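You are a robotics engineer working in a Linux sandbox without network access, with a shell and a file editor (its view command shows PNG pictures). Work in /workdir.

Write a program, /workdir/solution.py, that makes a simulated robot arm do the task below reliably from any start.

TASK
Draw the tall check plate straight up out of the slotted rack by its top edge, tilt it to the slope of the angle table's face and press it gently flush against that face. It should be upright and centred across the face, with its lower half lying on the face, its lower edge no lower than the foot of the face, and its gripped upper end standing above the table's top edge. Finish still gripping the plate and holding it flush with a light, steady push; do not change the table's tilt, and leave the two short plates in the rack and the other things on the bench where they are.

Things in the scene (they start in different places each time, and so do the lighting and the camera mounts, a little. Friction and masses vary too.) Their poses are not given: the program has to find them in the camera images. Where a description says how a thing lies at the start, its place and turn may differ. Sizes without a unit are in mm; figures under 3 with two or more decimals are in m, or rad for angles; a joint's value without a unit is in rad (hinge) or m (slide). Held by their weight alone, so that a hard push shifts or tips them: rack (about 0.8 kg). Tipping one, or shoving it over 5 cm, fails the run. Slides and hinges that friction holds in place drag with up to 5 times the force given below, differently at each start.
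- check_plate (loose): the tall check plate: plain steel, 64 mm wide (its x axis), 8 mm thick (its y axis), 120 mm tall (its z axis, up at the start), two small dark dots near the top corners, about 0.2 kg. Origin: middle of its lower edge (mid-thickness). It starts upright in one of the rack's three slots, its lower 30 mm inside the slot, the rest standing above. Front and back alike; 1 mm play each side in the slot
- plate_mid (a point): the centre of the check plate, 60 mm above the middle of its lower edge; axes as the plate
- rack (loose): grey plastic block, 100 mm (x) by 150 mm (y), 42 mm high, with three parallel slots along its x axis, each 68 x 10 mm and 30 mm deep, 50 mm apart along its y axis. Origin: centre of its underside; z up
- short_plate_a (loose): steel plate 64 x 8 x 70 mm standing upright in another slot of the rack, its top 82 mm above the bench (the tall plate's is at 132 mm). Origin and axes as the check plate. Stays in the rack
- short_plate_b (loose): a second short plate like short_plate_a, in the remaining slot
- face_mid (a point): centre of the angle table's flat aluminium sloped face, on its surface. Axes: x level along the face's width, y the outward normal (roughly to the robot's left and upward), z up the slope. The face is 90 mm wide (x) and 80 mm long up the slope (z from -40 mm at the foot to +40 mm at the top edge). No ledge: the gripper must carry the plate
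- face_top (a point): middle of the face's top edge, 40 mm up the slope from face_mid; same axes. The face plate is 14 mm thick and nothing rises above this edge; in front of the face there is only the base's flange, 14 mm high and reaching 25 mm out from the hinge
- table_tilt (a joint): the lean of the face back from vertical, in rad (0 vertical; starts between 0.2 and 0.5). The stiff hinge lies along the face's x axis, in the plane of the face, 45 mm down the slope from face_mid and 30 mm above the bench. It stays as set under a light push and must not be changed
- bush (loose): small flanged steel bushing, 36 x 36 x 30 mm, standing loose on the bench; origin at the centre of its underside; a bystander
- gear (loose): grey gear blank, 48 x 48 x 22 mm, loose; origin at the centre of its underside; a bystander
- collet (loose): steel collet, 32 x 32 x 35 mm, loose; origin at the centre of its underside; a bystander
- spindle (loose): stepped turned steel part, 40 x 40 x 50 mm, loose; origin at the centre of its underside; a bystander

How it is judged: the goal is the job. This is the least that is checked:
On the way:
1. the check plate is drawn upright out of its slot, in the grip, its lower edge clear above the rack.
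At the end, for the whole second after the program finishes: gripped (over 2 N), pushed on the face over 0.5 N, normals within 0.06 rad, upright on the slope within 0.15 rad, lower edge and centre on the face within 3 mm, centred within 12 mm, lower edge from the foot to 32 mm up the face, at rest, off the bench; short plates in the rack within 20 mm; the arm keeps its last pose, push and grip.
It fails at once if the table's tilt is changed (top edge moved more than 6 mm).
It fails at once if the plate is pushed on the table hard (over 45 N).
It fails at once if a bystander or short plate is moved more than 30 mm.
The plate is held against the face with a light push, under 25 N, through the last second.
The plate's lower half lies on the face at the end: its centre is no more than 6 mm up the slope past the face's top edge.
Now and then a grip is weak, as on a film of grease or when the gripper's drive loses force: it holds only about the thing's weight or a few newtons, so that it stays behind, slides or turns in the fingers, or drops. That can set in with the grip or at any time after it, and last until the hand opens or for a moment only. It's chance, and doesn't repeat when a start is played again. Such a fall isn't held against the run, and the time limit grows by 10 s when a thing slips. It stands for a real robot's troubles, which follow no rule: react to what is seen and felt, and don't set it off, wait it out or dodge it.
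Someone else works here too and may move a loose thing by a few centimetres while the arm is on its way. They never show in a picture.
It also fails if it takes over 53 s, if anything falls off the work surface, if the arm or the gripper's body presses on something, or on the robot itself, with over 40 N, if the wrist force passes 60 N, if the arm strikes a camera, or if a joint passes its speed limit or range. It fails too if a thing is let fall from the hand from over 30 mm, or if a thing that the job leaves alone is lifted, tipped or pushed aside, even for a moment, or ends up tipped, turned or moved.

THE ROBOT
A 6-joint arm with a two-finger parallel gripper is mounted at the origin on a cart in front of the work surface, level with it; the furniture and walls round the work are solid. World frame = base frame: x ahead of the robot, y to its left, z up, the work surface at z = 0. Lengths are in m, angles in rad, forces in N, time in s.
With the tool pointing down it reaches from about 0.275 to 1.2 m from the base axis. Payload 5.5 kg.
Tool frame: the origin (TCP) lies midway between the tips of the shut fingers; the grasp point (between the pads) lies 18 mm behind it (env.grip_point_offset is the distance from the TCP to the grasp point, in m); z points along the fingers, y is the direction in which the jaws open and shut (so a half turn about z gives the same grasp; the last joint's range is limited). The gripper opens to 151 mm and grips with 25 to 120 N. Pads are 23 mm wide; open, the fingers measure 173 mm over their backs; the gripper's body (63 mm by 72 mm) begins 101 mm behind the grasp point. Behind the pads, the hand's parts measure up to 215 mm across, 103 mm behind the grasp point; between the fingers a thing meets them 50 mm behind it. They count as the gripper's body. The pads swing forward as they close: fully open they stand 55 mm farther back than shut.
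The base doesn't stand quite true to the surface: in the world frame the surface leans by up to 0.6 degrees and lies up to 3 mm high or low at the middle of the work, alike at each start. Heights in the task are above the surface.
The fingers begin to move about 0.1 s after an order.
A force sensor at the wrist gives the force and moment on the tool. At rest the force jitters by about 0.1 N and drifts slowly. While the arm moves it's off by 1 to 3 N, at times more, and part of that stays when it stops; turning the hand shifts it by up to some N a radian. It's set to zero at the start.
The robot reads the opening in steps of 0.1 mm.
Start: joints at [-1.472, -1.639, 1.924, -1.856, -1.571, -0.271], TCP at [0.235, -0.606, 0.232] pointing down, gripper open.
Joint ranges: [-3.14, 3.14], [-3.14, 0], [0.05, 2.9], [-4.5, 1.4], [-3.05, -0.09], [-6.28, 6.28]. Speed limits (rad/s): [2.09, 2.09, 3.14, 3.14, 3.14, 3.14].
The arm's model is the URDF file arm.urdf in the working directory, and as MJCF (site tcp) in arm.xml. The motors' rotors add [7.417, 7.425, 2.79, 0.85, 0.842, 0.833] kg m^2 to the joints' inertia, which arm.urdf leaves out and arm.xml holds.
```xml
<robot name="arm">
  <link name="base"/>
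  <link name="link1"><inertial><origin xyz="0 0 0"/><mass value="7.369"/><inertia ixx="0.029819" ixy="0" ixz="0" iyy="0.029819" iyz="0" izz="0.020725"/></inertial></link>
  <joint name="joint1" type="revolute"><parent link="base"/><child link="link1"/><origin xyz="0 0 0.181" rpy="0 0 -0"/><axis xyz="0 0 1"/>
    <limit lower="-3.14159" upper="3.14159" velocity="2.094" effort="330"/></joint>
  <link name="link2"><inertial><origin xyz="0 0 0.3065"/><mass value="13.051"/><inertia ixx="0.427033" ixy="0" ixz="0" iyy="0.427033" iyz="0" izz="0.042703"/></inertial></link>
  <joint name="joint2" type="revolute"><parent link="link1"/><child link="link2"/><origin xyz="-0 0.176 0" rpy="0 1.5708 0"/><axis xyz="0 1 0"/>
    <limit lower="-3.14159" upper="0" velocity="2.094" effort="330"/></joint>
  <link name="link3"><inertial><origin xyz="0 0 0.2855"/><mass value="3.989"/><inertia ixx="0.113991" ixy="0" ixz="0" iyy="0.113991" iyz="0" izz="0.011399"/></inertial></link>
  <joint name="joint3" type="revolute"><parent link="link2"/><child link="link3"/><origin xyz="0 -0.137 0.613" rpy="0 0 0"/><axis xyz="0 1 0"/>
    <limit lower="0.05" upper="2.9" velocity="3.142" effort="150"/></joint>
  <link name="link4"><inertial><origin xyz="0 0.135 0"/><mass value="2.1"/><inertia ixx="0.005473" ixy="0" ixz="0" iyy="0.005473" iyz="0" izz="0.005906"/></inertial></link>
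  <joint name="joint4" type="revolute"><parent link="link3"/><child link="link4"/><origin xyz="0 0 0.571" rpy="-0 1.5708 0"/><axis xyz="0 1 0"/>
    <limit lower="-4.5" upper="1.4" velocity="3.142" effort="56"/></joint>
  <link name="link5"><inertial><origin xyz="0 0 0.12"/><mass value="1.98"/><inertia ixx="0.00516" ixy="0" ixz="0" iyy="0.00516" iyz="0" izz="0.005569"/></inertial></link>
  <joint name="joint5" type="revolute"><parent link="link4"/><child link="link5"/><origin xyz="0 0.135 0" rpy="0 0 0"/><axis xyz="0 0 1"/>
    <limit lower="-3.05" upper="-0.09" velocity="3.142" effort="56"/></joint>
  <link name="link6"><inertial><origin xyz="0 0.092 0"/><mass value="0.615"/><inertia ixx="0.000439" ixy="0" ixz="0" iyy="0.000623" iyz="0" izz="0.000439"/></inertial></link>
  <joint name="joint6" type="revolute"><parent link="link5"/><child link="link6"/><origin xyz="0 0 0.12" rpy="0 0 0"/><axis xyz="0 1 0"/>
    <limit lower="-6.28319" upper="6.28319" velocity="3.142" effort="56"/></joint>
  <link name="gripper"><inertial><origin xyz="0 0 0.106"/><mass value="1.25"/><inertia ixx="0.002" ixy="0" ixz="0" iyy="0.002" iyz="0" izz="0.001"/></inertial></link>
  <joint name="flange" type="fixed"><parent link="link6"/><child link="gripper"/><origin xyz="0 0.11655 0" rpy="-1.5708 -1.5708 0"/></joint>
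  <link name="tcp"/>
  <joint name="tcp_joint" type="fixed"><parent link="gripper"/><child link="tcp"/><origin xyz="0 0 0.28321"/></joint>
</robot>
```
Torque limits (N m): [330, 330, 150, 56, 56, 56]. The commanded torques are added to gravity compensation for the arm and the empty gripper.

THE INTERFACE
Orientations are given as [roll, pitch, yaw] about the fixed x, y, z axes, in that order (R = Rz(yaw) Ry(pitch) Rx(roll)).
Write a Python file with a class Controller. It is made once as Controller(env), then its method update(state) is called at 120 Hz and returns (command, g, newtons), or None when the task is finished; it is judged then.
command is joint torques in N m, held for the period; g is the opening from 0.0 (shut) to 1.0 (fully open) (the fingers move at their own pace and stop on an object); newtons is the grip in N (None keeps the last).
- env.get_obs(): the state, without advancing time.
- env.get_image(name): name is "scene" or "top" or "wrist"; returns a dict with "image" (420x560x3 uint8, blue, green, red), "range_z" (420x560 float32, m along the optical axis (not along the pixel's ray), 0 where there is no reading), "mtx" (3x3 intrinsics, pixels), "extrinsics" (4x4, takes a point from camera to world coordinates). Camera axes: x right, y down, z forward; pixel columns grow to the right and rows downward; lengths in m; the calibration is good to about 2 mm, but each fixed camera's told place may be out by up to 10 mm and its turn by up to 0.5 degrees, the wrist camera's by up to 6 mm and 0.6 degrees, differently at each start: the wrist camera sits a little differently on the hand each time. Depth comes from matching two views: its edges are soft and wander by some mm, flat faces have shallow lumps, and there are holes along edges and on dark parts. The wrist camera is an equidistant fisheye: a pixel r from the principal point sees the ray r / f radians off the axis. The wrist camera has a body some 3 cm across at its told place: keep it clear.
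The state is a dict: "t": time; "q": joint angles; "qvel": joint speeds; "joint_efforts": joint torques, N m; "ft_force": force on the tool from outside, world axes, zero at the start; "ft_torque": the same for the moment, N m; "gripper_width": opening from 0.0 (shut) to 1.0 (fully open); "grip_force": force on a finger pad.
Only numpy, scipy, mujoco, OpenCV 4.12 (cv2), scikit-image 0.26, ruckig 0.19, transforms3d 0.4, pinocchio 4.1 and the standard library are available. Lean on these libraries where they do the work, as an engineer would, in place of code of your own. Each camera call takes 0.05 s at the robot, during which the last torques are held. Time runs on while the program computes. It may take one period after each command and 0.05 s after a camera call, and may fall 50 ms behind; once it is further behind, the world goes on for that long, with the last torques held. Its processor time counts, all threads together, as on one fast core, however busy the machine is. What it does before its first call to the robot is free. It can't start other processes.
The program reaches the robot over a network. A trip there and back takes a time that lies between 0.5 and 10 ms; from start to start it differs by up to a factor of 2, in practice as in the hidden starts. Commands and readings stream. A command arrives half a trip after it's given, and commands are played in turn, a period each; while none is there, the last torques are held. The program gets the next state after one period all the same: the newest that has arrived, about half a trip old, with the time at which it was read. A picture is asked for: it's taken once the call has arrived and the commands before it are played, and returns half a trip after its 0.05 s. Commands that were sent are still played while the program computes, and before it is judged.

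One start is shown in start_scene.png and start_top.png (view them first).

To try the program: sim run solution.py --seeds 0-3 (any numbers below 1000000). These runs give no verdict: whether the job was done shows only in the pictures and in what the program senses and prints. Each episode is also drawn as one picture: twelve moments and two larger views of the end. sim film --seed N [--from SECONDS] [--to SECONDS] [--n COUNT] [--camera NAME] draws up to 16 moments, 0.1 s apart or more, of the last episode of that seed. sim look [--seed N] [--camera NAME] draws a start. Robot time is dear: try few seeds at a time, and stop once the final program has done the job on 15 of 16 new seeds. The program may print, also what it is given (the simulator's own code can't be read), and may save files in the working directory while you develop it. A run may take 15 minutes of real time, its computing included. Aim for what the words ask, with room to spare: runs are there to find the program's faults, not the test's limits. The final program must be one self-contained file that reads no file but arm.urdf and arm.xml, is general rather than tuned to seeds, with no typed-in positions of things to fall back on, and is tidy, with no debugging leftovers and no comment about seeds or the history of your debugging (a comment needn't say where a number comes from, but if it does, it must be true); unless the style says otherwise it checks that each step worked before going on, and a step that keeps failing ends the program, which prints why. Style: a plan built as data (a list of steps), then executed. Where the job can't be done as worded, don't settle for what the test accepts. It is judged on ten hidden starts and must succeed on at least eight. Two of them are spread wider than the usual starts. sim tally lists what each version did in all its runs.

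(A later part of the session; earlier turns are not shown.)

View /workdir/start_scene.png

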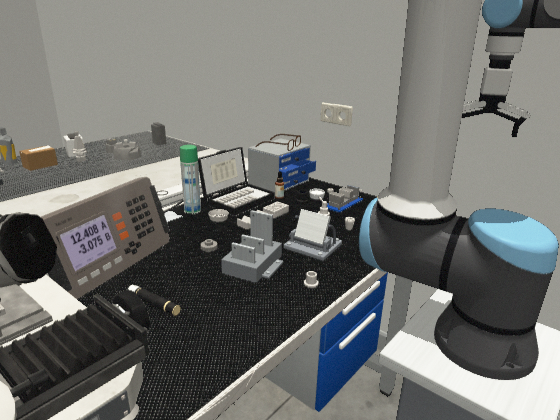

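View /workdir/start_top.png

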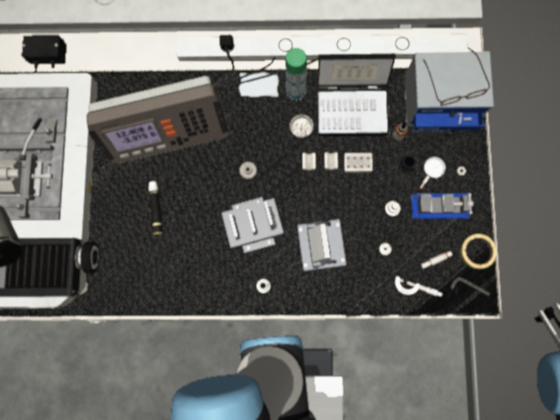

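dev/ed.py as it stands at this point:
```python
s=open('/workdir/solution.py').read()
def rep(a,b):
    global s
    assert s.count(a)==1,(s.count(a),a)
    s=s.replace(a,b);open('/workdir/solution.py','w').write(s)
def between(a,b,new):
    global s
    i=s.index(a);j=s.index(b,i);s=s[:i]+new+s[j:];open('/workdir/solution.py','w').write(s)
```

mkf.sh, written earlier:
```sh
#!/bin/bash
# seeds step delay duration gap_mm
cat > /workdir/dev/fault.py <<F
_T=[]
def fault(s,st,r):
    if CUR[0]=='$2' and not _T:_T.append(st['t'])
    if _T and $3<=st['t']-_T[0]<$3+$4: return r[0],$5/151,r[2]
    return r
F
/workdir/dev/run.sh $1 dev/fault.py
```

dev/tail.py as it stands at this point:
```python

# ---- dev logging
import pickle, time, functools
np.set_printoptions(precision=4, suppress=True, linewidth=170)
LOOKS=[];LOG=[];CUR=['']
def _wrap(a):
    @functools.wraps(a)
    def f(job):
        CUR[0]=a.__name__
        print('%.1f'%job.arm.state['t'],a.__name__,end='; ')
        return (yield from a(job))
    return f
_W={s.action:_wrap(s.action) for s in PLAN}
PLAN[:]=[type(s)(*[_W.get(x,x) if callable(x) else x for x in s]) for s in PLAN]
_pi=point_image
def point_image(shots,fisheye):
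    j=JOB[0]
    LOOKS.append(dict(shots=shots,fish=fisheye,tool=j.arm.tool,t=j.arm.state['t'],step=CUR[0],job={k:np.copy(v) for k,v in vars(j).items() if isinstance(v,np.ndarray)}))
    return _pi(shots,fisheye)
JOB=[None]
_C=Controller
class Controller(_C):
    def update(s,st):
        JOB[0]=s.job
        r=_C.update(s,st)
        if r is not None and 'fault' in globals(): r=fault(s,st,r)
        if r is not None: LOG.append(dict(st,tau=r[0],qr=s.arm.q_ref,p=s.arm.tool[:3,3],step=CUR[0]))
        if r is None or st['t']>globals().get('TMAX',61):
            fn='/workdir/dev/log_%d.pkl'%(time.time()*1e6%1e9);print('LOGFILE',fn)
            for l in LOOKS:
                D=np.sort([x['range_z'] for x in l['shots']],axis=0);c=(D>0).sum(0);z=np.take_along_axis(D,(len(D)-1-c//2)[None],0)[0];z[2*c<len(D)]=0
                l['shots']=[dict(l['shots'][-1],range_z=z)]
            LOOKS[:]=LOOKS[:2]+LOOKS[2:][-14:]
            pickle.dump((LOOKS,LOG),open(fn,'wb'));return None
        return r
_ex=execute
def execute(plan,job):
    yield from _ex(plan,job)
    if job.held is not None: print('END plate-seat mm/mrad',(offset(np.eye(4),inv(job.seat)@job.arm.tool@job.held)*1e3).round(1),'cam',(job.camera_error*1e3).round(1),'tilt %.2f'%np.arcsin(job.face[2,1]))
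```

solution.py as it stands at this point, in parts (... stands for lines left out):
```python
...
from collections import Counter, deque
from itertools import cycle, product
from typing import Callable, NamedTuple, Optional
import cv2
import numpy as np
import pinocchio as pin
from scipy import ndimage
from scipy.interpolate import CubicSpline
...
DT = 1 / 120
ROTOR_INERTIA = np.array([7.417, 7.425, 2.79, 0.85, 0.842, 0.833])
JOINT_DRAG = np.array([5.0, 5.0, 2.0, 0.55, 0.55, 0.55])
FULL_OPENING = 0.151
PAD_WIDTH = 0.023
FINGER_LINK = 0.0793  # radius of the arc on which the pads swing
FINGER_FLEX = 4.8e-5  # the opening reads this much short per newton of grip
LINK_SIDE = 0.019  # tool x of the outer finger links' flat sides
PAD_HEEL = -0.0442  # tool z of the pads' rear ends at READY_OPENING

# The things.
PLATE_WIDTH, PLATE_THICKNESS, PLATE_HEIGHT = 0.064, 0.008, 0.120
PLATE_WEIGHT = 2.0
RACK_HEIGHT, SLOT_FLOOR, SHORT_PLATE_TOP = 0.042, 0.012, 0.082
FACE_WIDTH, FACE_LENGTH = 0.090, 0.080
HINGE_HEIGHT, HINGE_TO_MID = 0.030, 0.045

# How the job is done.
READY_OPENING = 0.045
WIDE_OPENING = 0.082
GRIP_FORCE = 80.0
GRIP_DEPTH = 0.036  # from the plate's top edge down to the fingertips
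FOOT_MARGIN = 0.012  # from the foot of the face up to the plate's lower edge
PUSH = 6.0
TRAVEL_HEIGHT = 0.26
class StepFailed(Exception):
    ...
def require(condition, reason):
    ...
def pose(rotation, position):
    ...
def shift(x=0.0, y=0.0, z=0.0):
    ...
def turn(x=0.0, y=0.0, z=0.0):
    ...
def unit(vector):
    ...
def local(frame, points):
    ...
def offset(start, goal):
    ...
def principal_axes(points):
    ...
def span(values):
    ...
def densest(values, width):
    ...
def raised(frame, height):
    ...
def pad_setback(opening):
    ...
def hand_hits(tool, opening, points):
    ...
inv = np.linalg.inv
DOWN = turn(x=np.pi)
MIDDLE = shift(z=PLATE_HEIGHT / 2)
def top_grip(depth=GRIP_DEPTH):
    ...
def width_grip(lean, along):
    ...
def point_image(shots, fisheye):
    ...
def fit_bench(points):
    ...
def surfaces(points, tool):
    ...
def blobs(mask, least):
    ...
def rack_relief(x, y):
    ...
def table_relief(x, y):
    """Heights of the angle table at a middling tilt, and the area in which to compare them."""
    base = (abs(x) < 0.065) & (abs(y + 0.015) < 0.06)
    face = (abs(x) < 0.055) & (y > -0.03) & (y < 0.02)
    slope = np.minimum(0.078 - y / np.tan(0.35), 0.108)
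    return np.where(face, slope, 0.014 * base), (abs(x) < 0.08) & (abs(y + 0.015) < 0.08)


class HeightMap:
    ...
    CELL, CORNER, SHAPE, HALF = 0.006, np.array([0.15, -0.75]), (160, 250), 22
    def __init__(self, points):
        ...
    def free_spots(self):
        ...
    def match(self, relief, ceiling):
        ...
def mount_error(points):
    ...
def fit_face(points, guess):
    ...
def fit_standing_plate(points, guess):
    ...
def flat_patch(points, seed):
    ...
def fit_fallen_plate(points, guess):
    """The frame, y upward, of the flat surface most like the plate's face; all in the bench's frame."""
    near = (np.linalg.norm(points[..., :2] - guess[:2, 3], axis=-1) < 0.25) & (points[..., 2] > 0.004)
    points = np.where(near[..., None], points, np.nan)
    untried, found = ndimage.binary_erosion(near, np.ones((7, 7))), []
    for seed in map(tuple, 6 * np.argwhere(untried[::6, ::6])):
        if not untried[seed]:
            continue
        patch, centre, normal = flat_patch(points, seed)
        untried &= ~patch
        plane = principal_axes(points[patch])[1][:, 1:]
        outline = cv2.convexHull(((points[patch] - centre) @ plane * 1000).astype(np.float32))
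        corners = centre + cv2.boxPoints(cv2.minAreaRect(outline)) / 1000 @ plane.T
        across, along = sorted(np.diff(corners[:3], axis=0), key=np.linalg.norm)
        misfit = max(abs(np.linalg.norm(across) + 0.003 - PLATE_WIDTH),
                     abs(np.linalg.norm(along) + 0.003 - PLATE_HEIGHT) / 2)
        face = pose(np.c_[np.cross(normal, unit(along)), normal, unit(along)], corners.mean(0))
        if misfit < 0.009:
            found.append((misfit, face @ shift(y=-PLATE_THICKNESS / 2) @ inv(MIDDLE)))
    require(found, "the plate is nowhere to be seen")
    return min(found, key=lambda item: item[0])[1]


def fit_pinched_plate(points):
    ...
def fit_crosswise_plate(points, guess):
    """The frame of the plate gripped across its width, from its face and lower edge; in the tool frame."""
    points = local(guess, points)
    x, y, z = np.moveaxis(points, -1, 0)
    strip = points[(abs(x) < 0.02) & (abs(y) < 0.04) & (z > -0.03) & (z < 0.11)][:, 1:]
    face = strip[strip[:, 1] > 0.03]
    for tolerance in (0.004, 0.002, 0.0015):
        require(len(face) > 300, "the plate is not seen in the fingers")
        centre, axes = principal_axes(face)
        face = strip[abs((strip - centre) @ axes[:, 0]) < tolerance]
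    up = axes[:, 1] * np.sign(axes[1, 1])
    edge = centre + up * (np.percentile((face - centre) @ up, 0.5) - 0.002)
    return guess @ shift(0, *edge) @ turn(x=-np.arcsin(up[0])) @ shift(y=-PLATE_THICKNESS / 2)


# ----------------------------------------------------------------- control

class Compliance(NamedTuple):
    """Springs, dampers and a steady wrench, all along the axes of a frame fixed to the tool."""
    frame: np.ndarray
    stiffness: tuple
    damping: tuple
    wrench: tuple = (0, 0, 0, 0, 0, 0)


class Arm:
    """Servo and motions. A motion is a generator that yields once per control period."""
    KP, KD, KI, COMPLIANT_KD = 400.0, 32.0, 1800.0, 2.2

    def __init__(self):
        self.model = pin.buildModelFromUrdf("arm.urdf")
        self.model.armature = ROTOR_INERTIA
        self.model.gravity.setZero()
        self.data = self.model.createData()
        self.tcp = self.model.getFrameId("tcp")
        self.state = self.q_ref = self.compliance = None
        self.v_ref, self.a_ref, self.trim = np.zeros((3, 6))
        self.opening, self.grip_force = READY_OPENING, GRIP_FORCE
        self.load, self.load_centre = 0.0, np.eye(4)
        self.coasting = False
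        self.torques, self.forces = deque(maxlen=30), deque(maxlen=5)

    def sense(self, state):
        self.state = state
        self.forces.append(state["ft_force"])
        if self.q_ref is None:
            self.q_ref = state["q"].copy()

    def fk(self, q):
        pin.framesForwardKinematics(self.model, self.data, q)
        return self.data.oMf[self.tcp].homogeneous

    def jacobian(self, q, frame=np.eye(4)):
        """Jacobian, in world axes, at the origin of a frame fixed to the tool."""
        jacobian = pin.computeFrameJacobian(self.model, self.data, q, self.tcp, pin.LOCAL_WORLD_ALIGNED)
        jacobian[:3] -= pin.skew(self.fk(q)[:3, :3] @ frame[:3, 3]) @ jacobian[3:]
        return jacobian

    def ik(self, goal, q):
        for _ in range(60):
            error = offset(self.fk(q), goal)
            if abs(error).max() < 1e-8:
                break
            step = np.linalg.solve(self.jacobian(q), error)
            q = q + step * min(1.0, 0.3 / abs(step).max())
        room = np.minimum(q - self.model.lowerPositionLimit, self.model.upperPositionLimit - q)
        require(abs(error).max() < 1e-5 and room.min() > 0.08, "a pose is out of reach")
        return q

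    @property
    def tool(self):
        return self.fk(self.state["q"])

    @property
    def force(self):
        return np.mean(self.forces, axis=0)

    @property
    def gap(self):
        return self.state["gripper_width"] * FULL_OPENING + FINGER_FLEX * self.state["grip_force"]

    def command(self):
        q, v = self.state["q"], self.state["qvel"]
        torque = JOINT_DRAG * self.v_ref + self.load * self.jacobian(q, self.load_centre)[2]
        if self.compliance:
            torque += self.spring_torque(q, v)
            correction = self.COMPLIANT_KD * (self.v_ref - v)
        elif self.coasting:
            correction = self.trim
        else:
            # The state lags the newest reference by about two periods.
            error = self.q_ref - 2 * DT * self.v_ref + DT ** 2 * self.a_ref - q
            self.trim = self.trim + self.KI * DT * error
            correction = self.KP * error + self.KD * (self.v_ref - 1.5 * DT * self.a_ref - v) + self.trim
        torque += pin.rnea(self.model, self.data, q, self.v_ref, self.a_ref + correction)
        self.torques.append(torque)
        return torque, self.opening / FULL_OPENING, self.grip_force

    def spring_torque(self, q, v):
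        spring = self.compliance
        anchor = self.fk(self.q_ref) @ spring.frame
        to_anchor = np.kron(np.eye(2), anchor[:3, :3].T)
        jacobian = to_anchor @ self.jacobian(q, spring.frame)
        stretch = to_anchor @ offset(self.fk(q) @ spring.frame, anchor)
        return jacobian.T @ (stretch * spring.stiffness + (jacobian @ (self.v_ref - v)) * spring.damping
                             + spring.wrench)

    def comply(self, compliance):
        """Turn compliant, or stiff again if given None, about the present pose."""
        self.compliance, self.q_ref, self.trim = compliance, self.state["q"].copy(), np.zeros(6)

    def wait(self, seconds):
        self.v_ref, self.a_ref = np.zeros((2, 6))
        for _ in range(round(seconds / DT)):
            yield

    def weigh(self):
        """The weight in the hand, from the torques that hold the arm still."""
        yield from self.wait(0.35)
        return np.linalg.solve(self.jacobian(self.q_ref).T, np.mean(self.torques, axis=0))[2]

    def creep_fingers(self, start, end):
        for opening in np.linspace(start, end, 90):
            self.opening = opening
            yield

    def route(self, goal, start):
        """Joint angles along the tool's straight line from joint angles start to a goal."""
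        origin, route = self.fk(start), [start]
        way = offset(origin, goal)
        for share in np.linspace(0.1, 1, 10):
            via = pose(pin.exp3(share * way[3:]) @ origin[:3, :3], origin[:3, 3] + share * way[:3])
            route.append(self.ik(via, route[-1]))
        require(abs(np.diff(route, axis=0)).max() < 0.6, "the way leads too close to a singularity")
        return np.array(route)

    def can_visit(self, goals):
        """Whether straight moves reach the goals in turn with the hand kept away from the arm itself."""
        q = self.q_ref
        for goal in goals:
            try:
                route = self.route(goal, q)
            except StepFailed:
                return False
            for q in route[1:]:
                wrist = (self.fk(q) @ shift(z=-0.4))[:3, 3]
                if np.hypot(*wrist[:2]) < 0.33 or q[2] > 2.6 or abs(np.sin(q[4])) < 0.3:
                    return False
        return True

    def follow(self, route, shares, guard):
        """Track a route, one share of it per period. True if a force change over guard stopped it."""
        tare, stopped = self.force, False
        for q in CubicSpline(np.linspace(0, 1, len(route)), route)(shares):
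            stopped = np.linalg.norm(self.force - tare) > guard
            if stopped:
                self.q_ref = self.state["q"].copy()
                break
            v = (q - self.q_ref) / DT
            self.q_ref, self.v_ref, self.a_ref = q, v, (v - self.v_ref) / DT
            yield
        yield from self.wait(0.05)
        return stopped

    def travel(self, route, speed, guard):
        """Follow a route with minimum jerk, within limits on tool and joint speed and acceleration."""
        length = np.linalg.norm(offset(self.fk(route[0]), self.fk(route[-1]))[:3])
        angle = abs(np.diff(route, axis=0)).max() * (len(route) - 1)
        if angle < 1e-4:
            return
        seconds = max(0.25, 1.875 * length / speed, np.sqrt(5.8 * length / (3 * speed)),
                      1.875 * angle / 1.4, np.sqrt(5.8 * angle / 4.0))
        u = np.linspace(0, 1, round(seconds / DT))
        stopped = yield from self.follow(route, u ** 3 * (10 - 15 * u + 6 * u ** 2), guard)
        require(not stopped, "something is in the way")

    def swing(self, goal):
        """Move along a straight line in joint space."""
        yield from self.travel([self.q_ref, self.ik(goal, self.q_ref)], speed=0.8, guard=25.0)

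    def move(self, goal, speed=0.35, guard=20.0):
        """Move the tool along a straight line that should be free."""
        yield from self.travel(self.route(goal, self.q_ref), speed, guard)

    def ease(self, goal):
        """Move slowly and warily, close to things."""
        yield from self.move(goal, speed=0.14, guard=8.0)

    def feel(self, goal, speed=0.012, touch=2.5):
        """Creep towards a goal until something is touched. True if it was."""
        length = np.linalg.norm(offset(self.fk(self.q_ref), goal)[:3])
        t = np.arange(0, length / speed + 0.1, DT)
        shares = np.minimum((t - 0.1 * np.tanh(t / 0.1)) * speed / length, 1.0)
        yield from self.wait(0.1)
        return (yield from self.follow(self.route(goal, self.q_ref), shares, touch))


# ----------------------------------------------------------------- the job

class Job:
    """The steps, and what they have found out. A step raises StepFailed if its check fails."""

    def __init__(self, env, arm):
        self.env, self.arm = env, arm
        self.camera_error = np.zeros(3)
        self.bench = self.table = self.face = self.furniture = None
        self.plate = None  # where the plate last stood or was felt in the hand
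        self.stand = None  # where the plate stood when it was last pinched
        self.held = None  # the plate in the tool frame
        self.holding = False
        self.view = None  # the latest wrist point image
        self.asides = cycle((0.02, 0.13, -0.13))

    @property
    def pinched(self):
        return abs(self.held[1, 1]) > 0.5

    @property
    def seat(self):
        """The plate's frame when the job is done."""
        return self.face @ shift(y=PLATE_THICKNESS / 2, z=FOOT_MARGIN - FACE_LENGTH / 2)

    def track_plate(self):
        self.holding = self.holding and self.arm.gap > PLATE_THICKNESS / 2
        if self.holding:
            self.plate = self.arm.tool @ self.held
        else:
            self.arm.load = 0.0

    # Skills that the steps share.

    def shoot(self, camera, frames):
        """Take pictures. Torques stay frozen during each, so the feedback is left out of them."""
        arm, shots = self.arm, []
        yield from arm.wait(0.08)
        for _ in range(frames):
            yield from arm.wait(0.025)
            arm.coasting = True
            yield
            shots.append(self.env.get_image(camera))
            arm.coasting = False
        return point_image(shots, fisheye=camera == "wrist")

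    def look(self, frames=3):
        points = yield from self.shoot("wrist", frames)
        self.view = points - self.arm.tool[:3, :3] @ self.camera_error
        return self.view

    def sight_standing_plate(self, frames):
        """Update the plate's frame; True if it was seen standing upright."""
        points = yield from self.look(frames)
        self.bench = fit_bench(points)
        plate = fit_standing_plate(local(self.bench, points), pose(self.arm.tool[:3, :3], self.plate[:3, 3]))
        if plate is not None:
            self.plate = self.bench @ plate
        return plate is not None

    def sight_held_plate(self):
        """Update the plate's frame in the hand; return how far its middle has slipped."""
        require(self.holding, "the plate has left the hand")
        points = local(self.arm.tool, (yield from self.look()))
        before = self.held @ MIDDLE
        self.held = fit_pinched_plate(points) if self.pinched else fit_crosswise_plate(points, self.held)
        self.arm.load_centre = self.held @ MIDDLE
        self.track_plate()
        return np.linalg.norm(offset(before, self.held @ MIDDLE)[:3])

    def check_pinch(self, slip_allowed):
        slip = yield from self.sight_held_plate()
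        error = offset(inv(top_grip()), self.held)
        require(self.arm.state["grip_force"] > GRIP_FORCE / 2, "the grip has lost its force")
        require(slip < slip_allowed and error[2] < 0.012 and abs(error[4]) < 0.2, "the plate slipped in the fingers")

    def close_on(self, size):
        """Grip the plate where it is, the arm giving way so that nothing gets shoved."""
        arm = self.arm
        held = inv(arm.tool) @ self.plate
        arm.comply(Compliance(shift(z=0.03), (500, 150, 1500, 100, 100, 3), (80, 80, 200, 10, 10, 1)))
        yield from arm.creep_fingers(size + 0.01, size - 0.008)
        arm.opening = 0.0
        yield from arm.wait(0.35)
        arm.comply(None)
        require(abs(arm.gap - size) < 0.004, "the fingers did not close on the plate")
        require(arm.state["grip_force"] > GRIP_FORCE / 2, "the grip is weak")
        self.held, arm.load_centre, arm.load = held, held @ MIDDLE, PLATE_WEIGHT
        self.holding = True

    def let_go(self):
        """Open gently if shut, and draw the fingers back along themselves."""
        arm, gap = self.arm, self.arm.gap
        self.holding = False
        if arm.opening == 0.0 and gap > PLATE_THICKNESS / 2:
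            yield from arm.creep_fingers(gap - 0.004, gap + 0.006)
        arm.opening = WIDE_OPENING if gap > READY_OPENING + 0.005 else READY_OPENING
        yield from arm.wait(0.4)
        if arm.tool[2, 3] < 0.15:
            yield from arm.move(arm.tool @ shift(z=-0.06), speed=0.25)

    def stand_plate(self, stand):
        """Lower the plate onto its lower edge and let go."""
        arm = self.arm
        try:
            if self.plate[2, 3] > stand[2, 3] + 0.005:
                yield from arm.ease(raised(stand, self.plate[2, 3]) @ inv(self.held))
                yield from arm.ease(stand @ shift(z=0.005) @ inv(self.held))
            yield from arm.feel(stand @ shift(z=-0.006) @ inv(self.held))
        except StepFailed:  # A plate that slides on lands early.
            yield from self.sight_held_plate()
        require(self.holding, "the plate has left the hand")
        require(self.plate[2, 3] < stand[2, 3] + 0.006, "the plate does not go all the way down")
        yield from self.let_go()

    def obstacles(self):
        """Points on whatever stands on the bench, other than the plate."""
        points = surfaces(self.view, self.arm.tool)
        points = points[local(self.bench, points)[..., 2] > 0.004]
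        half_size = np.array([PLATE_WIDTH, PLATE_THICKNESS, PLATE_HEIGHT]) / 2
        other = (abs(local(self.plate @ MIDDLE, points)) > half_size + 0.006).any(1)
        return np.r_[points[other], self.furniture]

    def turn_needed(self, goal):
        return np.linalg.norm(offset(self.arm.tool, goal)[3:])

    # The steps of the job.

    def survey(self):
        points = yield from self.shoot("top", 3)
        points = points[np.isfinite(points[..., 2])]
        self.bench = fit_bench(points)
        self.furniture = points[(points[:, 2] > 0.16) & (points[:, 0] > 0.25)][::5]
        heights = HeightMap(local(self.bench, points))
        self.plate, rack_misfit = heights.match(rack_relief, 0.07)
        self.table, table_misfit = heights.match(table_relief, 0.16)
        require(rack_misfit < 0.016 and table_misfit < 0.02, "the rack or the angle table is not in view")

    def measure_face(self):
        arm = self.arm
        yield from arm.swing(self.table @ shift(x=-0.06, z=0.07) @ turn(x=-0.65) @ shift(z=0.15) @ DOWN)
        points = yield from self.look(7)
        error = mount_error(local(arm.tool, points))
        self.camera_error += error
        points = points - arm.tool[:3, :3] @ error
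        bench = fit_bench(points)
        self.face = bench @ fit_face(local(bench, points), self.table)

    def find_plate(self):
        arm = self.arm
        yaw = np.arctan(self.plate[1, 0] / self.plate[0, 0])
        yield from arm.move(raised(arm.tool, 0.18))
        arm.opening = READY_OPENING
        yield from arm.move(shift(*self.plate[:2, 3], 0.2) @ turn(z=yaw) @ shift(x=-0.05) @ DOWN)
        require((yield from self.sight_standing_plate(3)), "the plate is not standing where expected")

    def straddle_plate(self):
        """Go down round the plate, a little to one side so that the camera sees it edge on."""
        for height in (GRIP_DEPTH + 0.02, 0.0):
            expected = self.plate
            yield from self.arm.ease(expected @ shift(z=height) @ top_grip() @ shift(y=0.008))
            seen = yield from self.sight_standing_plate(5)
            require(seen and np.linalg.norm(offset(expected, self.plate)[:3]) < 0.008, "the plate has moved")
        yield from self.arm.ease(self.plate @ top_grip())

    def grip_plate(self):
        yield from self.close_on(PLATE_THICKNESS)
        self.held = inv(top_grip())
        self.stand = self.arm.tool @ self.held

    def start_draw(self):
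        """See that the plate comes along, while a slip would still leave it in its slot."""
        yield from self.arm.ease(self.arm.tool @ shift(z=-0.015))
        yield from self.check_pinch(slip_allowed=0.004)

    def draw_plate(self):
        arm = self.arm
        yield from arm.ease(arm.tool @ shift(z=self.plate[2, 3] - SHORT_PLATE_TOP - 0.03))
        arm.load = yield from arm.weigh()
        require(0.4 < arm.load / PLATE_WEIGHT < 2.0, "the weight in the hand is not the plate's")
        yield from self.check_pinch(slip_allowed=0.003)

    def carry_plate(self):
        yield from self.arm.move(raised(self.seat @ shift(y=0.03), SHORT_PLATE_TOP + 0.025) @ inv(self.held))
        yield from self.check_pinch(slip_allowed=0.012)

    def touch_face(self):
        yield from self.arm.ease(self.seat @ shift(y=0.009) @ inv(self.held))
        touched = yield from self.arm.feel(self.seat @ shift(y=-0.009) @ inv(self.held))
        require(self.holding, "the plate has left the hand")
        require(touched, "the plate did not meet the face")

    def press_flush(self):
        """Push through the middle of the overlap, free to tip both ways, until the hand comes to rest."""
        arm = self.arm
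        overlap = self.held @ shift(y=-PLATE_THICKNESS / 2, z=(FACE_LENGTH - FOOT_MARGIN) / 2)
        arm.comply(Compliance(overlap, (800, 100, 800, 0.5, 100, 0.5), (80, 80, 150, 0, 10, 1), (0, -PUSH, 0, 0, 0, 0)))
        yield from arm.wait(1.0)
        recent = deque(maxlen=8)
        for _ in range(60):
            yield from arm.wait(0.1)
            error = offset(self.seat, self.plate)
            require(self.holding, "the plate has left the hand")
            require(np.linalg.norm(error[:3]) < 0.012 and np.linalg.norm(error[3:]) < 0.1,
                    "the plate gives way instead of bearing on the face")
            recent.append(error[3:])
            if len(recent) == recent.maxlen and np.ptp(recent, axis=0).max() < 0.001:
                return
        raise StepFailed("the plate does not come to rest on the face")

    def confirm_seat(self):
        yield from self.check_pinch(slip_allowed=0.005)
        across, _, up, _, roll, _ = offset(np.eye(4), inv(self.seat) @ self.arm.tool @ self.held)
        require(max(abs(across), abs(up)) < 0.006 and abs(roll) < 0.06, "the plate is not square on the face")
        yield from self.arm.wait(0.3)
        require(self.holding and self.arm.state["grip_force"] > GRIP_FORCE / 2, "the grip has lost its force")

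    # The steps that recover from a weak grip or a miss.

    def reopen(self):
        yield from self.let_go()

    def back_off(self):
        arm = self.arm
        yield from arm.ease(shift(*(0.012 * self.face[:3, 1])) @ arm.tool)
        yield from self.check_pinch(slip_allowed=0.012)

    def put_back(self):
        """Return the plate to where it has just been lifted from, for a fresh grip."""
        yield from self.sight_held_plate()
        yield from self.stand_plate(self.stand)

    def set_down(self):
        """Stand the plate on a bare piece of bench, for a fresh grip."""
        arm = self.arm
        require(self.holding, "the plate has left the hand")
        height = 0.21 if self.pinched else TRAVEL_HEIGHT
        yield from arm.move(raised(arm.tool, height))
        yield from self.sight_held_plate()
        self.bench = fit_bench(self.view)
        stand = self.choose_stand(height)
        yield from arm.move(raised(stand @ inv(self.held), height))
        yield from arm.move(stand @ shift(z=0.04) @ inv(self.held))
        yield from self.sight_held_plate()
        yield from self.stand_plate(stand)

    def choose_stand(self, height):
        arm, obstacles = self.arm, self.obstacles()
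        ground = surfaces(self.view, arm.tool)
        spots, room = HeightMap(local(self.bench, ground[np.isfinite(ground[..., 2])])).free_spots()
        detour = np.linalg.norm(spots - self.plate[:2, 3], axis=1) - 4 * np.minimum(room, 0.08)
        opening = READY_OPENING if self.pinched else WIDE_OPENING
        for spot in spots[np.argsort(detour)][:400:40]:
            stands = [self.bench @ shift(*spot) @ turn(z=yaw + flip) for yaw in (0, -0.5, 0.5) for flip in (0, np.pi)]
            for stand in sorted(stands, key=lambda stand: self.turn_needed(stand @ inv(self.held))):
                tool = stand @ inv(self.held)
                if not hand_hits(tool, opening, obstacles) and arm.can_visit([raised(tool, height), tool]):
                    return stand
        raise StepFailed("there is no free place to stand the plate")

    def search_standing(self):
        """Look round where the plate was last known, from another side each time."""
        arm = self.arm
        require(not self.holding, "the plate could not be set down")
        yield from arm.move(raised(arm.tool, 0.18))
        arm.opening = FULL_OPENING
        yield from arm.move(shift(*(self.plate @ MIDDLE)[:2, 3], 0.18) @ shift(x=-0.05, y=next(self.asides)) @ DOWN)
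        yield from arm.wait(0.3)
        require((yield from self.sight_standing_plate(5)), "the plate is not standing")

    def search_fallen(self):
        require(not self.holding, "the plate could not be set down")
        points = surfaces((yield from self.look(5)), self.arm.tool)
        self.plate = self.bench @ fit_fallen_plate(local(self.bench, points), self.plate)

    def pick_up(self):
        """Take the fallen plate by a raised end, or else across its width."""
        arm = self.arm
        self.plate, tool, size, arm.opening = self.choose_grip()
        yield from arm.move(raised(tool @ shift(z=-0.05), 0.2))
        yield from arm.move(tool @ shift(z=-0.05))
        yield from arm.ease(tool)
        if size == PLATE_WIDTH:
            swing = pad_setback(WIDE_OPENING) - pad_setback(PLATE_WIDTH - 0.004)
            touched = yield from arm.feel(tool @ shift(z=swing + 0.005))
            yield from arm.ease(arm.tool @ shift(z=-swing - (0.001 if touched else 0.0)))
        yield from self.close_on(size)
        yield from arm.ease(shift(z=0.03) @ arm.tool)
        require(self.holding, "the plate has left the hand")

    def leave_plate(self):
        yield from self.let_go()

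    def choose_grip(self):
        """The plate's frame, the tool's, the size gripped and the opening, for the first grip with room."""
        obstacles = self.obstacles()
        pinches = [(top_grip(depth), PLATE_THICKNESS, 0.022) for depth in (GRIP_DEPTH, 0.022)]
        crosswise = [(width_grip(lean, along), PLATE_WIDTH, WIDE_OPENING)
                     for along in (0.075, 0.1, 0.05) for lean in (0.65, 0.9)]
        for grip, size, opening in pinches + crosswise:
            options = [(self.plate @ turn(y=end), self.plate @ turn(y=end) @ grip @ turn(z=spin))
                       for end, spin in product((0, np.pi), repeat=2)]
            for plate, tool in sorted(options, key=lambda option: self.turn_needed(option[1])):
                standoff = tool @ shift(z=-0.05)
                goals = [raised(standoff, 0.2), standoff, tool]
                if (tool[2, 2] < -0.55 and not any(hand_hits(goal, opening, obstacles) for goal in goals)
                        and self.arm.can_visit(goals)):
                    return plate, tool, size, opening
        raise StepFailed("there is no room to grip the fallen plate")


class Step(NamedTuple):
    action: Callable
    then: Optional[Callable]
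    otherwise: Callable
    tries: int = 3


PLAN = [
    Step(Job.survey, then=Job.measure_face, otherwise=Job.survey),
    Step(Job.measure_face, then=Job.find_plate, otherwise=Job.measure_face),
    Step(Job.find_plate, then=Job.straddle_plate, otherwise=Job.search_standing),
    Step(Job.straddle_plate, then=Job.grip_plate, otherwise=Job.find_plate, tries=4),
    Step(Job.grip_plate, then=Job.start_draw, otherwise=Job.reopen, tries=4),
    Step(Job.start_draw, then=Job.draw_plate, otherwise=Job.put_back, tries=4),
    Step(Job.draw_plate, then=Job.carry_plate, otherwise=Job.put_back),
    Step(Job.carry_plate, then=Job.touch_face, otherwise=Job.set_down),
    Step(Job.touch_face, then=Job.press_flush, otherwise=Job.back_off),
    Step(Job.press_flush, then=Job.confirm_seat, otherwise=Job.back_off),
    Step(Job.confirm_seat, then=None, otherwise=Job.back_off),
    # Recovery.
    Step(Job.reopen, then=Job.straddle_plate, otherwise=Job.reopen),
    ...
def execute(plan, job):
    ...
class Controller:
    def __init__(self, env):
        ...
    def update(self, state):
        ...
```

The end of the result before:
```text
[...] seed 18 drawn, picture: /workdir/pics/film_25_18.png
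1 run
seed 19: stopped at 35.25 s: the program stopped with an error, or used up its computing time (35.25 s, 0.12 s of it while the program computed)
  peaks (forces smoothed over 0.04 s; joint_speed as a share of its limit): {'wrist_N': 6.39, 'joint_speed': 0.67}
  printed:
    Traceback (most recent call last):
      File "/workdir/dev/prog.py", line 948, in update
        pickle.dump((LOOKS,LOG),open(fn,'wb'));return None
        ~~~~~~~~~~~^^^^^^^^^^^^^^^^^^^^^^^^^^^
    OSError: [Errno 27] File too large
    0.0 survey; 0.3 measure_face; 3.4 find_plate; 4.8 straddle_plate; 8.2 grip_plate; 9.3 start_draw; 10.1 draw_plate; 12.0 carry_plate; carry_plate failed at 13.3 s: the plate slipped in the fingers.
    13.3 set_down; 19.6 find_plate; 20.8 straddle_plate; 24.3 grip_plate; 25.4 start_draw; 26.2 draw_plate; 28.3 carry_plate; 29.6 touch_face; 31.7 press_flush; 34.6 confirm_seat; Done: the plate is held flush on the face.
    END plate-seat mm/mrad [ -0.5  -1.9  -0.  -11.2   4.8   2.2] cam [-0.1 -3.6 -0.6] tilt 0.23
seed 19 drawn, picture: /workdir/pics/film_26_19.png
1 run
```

```bash
cd /workdir; rm -f dev/log_*.pkl dev/L1?.pkl; sed -i "s/if isinstance(v,np.ndarray)}/if isinstance(v,np.ndarray) and k!='view'}/; s/get('TMAX',61)/get('TMAX',52)/" dev/tail.py; sim film --seed 16 --from 15 --to 50 --n 16; sim film --seed 17 --from 15 --to 45 --n 16 --camera wrist;  sim film --seed 17 --from 15 --to 45 --n 16; sim tally | tail -5
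```

```text
picture: /workdir/pics/part_0_16.png
picture: /workdir/pics/part_1_17.png
picture: /workdir/pics/part_2_17.png
version 5, dev/prog.py: 8 runs, on seeds 8-15; peak wrist force 6 N, highest fall 0 mm, largest shift of a thing to be left alone 0 mm
version 6, dev/prog.py: 2 runs, on seeds 16-17; peak wrist force 33 N, highest fall 88 mm, largest shift of a thing to be left alone 0 mm
version 7, dev/prog.py: 1 runs, on seeds 18; peak wrist force 9 N, highest fall 0 mm, largest shift of a thing to be left alone 0 mm
version 8, dev/prog.py: 1 runs, on seeds 19; peak wrist force 6 N, highest fall 12 mm, largest shift of a thing to be left alone 0 mm
The program as it stands hasn't run.
```

View /workdir/pics/part_0_16.png

View /workdir/pics/part_1_17.png

View /workdir/pics/part_2_17.png

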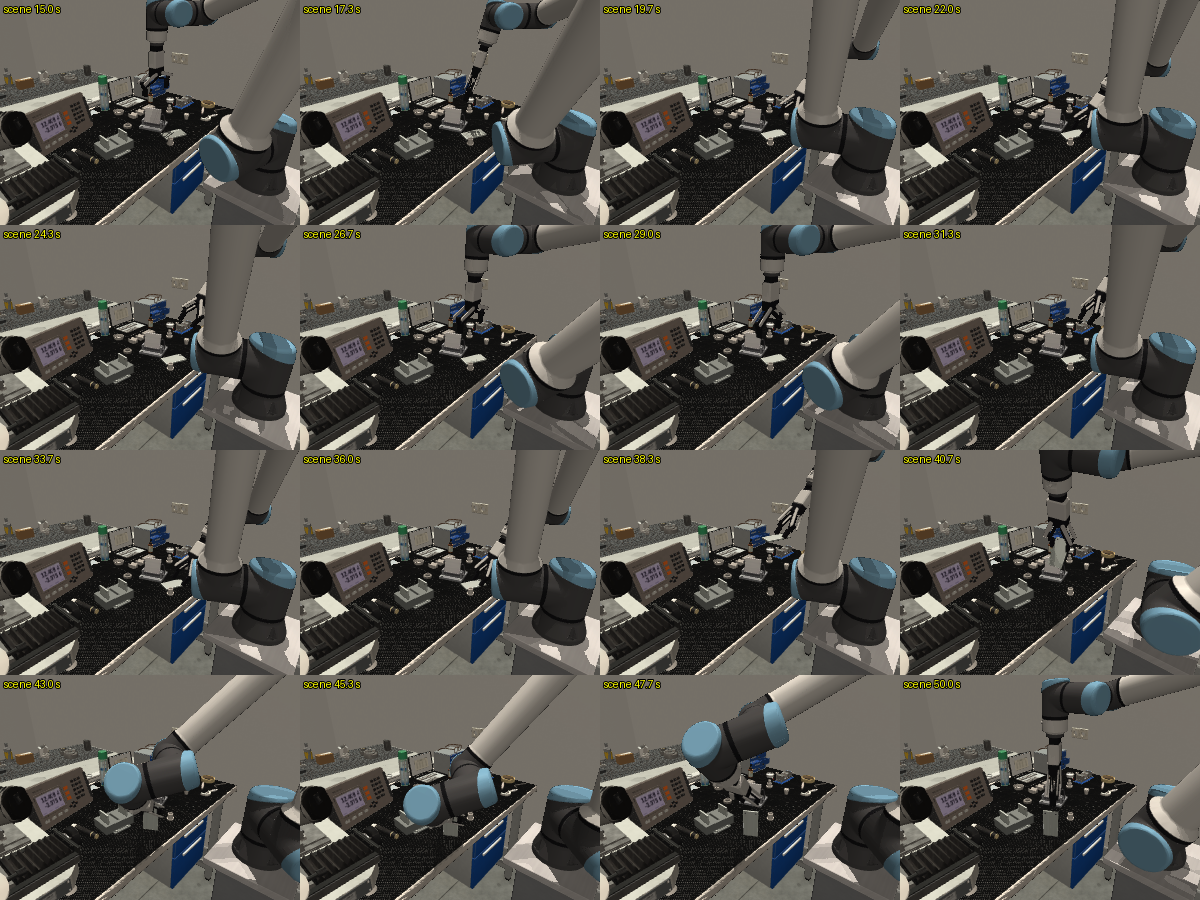

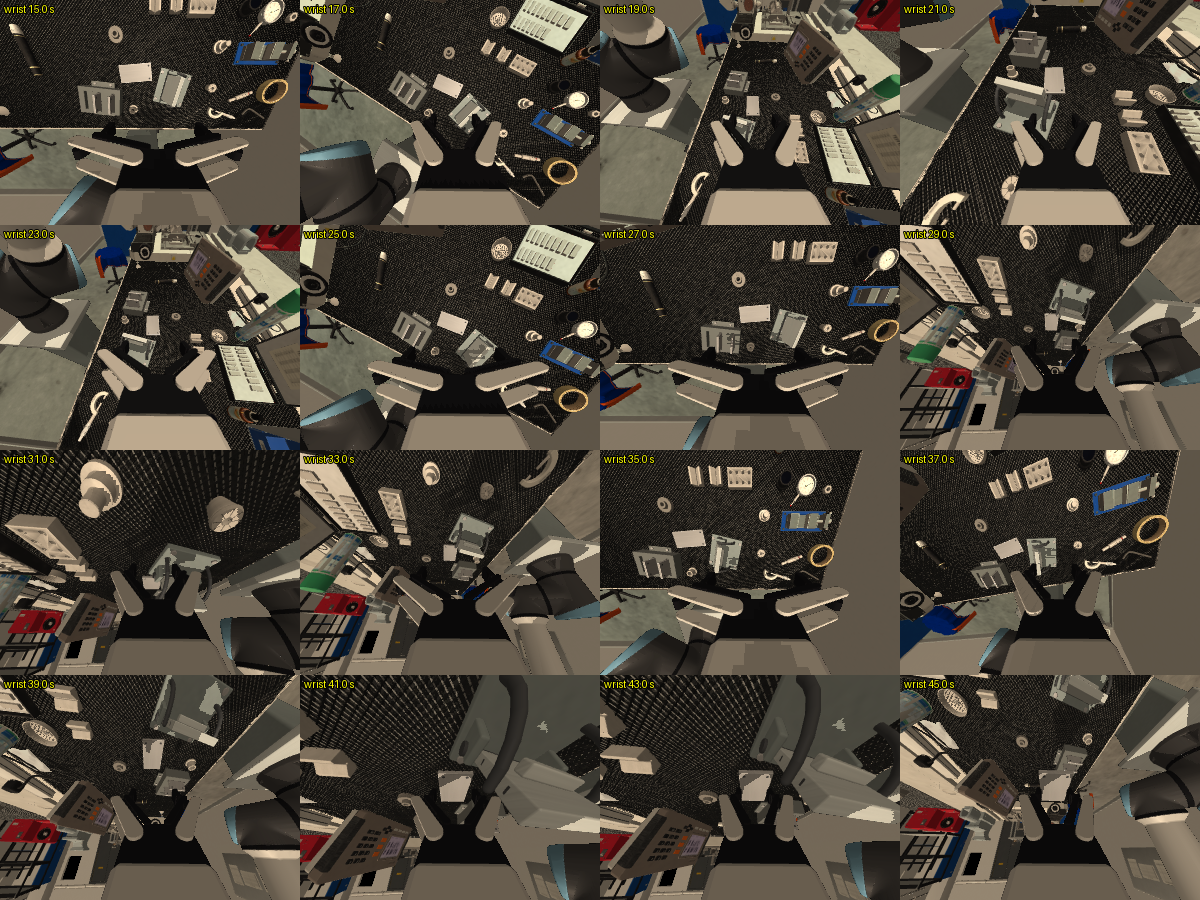

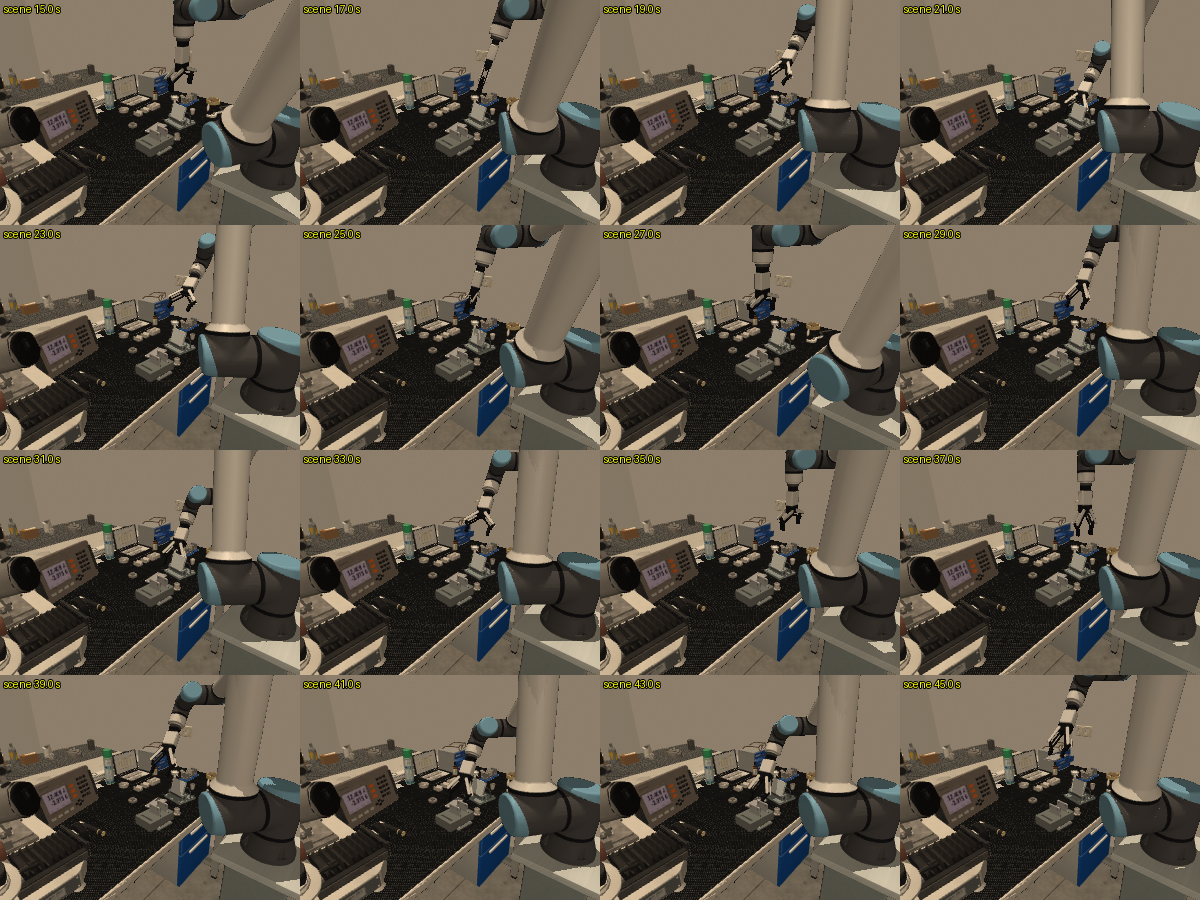

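```bash
cd /workdir; PYTHONPATH=dev python - <<'E'
from ed import *
rep("HINGE_HEIGHT, HINGE_TO_MID = 0.030, 0.045","BASE_HEIGHT, HINGE_HEIGHT, HINGE_TO_MID = 0.014, 0.030, 0.045")
rep("slope, 0.014 * base)","slope, BASE_HEIGHT * base)")
rep("        if misfit < 0.009:\n","""        # Parts of the table's base and of the rack's top are about the plate's size.
        lookalike = normal[2] > 0.99 and min(abs(centre[2] - BASE_HEIGHT), abs(centre[2] - RACK_HEIGHT)) < 0.003
        if misfit < 0.009 and not lookalike:
""".replace("0.99 ","0.998 "))
rep("yield from arm.ease(arm.tool @ shift(z=-swing - (0.001 if touched else 0.0)))","yield from arm.move(arm.tool @ shift(z=-swing - (0.001 if touched else 0.0)))")
rep('''        angle = abs(np.diff(route, axis=0)).max() * (len(route) - 1)
        if angle < 1e-4:
            return
''','''        flat_out = abs(np.diff(route, axis=0) / self.model.velocityLimit).max() * (len(route) - 1)
        if flat_out < 1e-4:
            return
''')
rep("1.875 * angle / 1.4, np.sqrt(5.8 * angle / 4.0))","1.875 * flat_out / 0.7, np.sqrt(5.8 * flat_out / 1.8))")
rep('''        """Open gently if shut, and draw the fingers back along themselves."""''','''        """Open the fingers, gently at first if they are shut on something."""''')
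rep('''        yield from arm.wait(0.4)
        if arm.tool[2, 3] < 0.15:
            yield from arm.move(arm.tool @ shift(z=-0.06), speed=0.25)
''','''        yield from arm.wait(0.4)

    def withdraw(self):
        yield from self.arm.move(self.arm.tool @ shift(z=-0.06))
''')
rep('''        yield from self.stand_plate(stand)

    def choose_stand''','''        yield from self.stand_plate(stand)
        yield from self.withdraw()

    def choose_stand''')
rep('''    def leave_plate(self):
        yield from self.let_go()
''','''    def leave_plate(self):
        yield from self.let_go()
        yield from self.withdraw()
''')
rep('''    def reopen(self):
        yield from self.let_go()

''','')
between("    def straddle_plate","    def grip_plate",'''    def hover_over_plate(self):
        yield from self.close_in(height=GRIP_DEPTH + 0.02)

    def straddle_plate(self):
        yield from self.close_in(height=0.0)
        yield from self.arm.ease(self.plate @ top_grip())

''')
rep("    def close_on(self",'''    def close_in(self, height):
        """Go to a height over the grip, a little aside so as to see the plate edge on, and look again."""
        expected = self.plate
        yield from self.arm.ease(expected @ shift(z=height) @ top_grip() @ shift(y=0.008))
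        seen = yield from self.sight_standing_plate(5)
        require(seen and np.linalg.norm(offset(expected, self.plate)[:3]) < 0.008, "the plate has moved")

    def close_on(self''')
rep('''    Step(Job.find_plate, then=Job.straddle_plate, otherwise=Job.search_standing),
''','''    Step(Job.find_plate, then=Job.hover_over_plate, otherwise=Job.search_standing),
    Step(Job.hover_over_plate, then=Job.straddle_plate, otherwise=Job.find_plate, tries=4),
''')
rep("otherwise=Job.reopen, tries=4)","otherwise=Job.let_go, tries=7)")
rep("Step(Job.reopen, then=Job.straddle_plate, otherwise=Job.reopen)","Step(Job.let_go, then=Job.straddle_plate, otherwise=Job.let_go)")
rep('''        yield from arm.wait(0.4)

    def withdraw''','''        yield from arm.wait(0.45)
        require(arm.gap > arm.opening - 0.01, "the fingers do not open")

    def withdraw''')
E
dev/mkf.sh 17 carry_plate 0.8 0.4 10; dev/mkf.sh 20-21 carry_plate 0.0 0.4 10; dev/mkf.sh 22-23 touch_face 0.6 0.4 10
```

```text
seed 17: ran (53.69 s, 0.68 s of it while the program computed)
  peaks (forces smoothed over 0.04 s; joint_speed as a share of its limit): {'wrist_N': 28.28, 'joint_speed': 0.7}
  printed:
    0.0 survey; 0.3 measure_face; 3.1 find_plate; 4.5 hover_over_plate; 6.2 straddle_plate; 8.0 grip_plate; 9.1 start_draw; 9.9 draw_plate; 11.8 carry_plate; carry_plate failed at 13.4 s: the plate has left the hand.
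    13.4 set_down; set_down failed at 13.4 s: the plate has left the hand.
    13.4 search_standing; search_standing failed at 14.9 s: the plate is not standing.
    14.9 search_fallen; 15.4 pick_up; pick_up failed at 19.1 s: something is in the way.
    19.1 leave_plate; 20.2 search_standing; search_standing failed at 24.1 s: the plate is not standing.
    24.1 search_fallen; 24.6 pick_up; pick_up failed at 28.5 s: something is in the way.
    28.5 leave_plate; 29.5 search_standing; search_standing failed at 32.9 s: the plate is not standing.
    32.9 search_fallen; 33.4 pick_up; 39.8 set_down; 47.8 find_plate; 50.3 hover_over_plate; hover_over_plate failed at 51.9 s: the plate has moved.
seed 17 drawn, picture: /workdir/pics/film_27_17.png
1 run
seed 20: ran (35.34 s, 0.45 s of it while the program computed)
  peaks (forces smoothed over 0.04 s; joint_speed as a share of its limit): {'wrist_N': 6.04, 'joint_speed': 0.7}
  printed:
    0.0 survey; 0.3 measure_face; 2.8 find_plate; 5.0 hover_over_plate; 6.8 straddle_plate; 8.6 grip_plate; 9.7 start_draw; 10.5 draw_plate; 12.3 carry_plate; carry_plate failed at 14.4 s: the plate has left the hand.
    14.4 set_down; set_down failed at 14.4 s: the plate has left the hand.
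    14.4 search_standing; 17.2 find_plate; 18.0 hover_over_plate; 19.5 straddle_plate; 21.4 grip_plate; 22.5 start_draw; 23.3 draw_plate; 25.1 carry_plate; 27.5 touch_face; 29.6 press_flush; 33.1 confirm_seat; Done: the plate is held flush on the face.
    END plate-seat mm/mrad [ -0.1  -3.1  -0.1 -28.2   0.1   4.3] cam [ 1.8 -0.7 -1.9] tilt 0.40
seed 21: ran (27.51 s, 0.89 s of it while the program computed)
  peaks (forces smoothed over 0.04 s; joint_speed as a share of its limit): {'wrist_N': 3.04, 'joint_speed': 0.7}
  printed:
    0.0 survey; 0.3 measure_face; 3.1 find_plate; 5.0 hover_over_plate; 6.6 straddle_plate; 8.4 grip_plate; 9.5 start_draw; 10.3 draw_plate; 12.2 carry_plate; carry_plate failed at 14.5 s: the plate has left the hand.
    14.5 set_down; set_down failed at 14.5 s: the plate has left the hand.
    14.5 search_standing; search_standing failed at 17.4 s: the plate is not standing.
    17.4 search_fallen; 17.9 pick_up; pick_up failed at 17.9 s: there is no room to grip the fallen plate.
    17.9 leave_plate; 19.1 search_standing; search_standing failed at 21.2 s: the plate is not standing.
    21.2 search_fallen; 21.7 pick_up; pick_up failed at 21.7 s: there is no room to grip the fallen plate.
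    21.7 leave_plate; 23.0 search_standing; search_standing failed at 25.3 s: the plate is not standing.
    25.3 search_fallen; 25.8 pick_up; Giving up: pick_up failed 3 times; there is no room to grip the fallen plate.
    END plate-seat mm/mrad [-172.2  281.2  -64.4 -397.8    0.8   39.9] cam [ 3.2  0.  -1. ] tilt 0.40
seed 20 drawn, picture: /workdir/pics/film_29_20.png
seed 21 drawn, picture: /workdir/pics/film_29_21.png
2 run
seed 22: ran (53.73 s, 0.54 s of it while the program computed)
  peaks (forces smoothed over 0.04 s; joint_speed as a share of its limit): {'wrist_N': 6.47, 'joint_speed': 0.7}
  printed:
    0.0 survey; 0.3 measure_face; 3.3 find_plate; 4.8 hover_over_plate; 6.6 straddle_plate; 8.4 grip_plate; 9.5 start_draw; 10.3 draw_plate; 12.2 carry_plate; 13.9 touch_face; 15.1 press_flush; press_flush failed at 16.2 s: the plate has left the hand.
    16.2 back_off; back_off failed at 16.7 s: the plate has left the hand.
    16.7 set_down; set_down failed at 16.7 s: the plate has left the hand.
    16.7 search_standing; search_standing failed at 18.6 s: the plate is not standing.
    18.6 search_fallen; 19.1 pick_up; pick_up failed at 22.5 s: the fingers did not close on the plate.
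    22.5 leave_plate; 23.6 search_standing; search_standing failed at 25.6 s: the plate is not standing.
seed 23: ran (53.05 s, 0.62 s of it while the program computed)
  peaks (forces smoothed over 0.04 s; joint_speed as a share of its limit): {'wrist_N': 7.86, 'joint_speed': 0.7}
  printed:
    0.0 survey; 0.3 measure_face; 3.0 find_plate; 4.8 hover_over_plate; 6.3 straddle_plate; 8.2 grip_plate; 9.3 start_draw; 10.1 draw_plate; 11.9 carry_plate; 14.4 touch_face; touch_face failed at 17.1 s: the plate has left the hand.
    17.1 back_off; back_off failed at 17.6 s: the plate has left the hand.
    17.6 set_down; set_down failed at 17.6 s: the plate has left the hand.
    17.6 search_standing; search_standing failed at 19.7 s: the plate is not standing.
    19.7 search_fallen; 20.2 pick_up; 26.6 set_down; 34.5 find_plate; 36.7 hover_over_plate; 38.3 straddle_plate; 40.1 grip_plate; 41.2 start_draw; 42.0 draw_plate; 44.1 carry_plate; 46.0 touch_face; 48.1 press_flush; 50.7 confirm_seat; Done: the plate is held flush on the face.
    END plate-seat mm/mrad [  0.6  -2.4  -0.2 -16.9  -5.1   8.5] cam [ 0.3  0.3 -4.3] tilt 0.40
seed 22 drawn, picture: /workdir/pics/film_31_22.png
seed 23 drawn, picture: /workdir/pics/film_31_23.png
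2 run
mv: missing destination file operand after 'find_plate'
Try 'mv --help' for more information.
sh: line 1: dev/L17.pkl: No such file or directory
mv: missing destination file operand after 'search_fallen'
Try 'mv --help' for more information.
sh: line 1: dev/L22.pkl: No such file or directory
```

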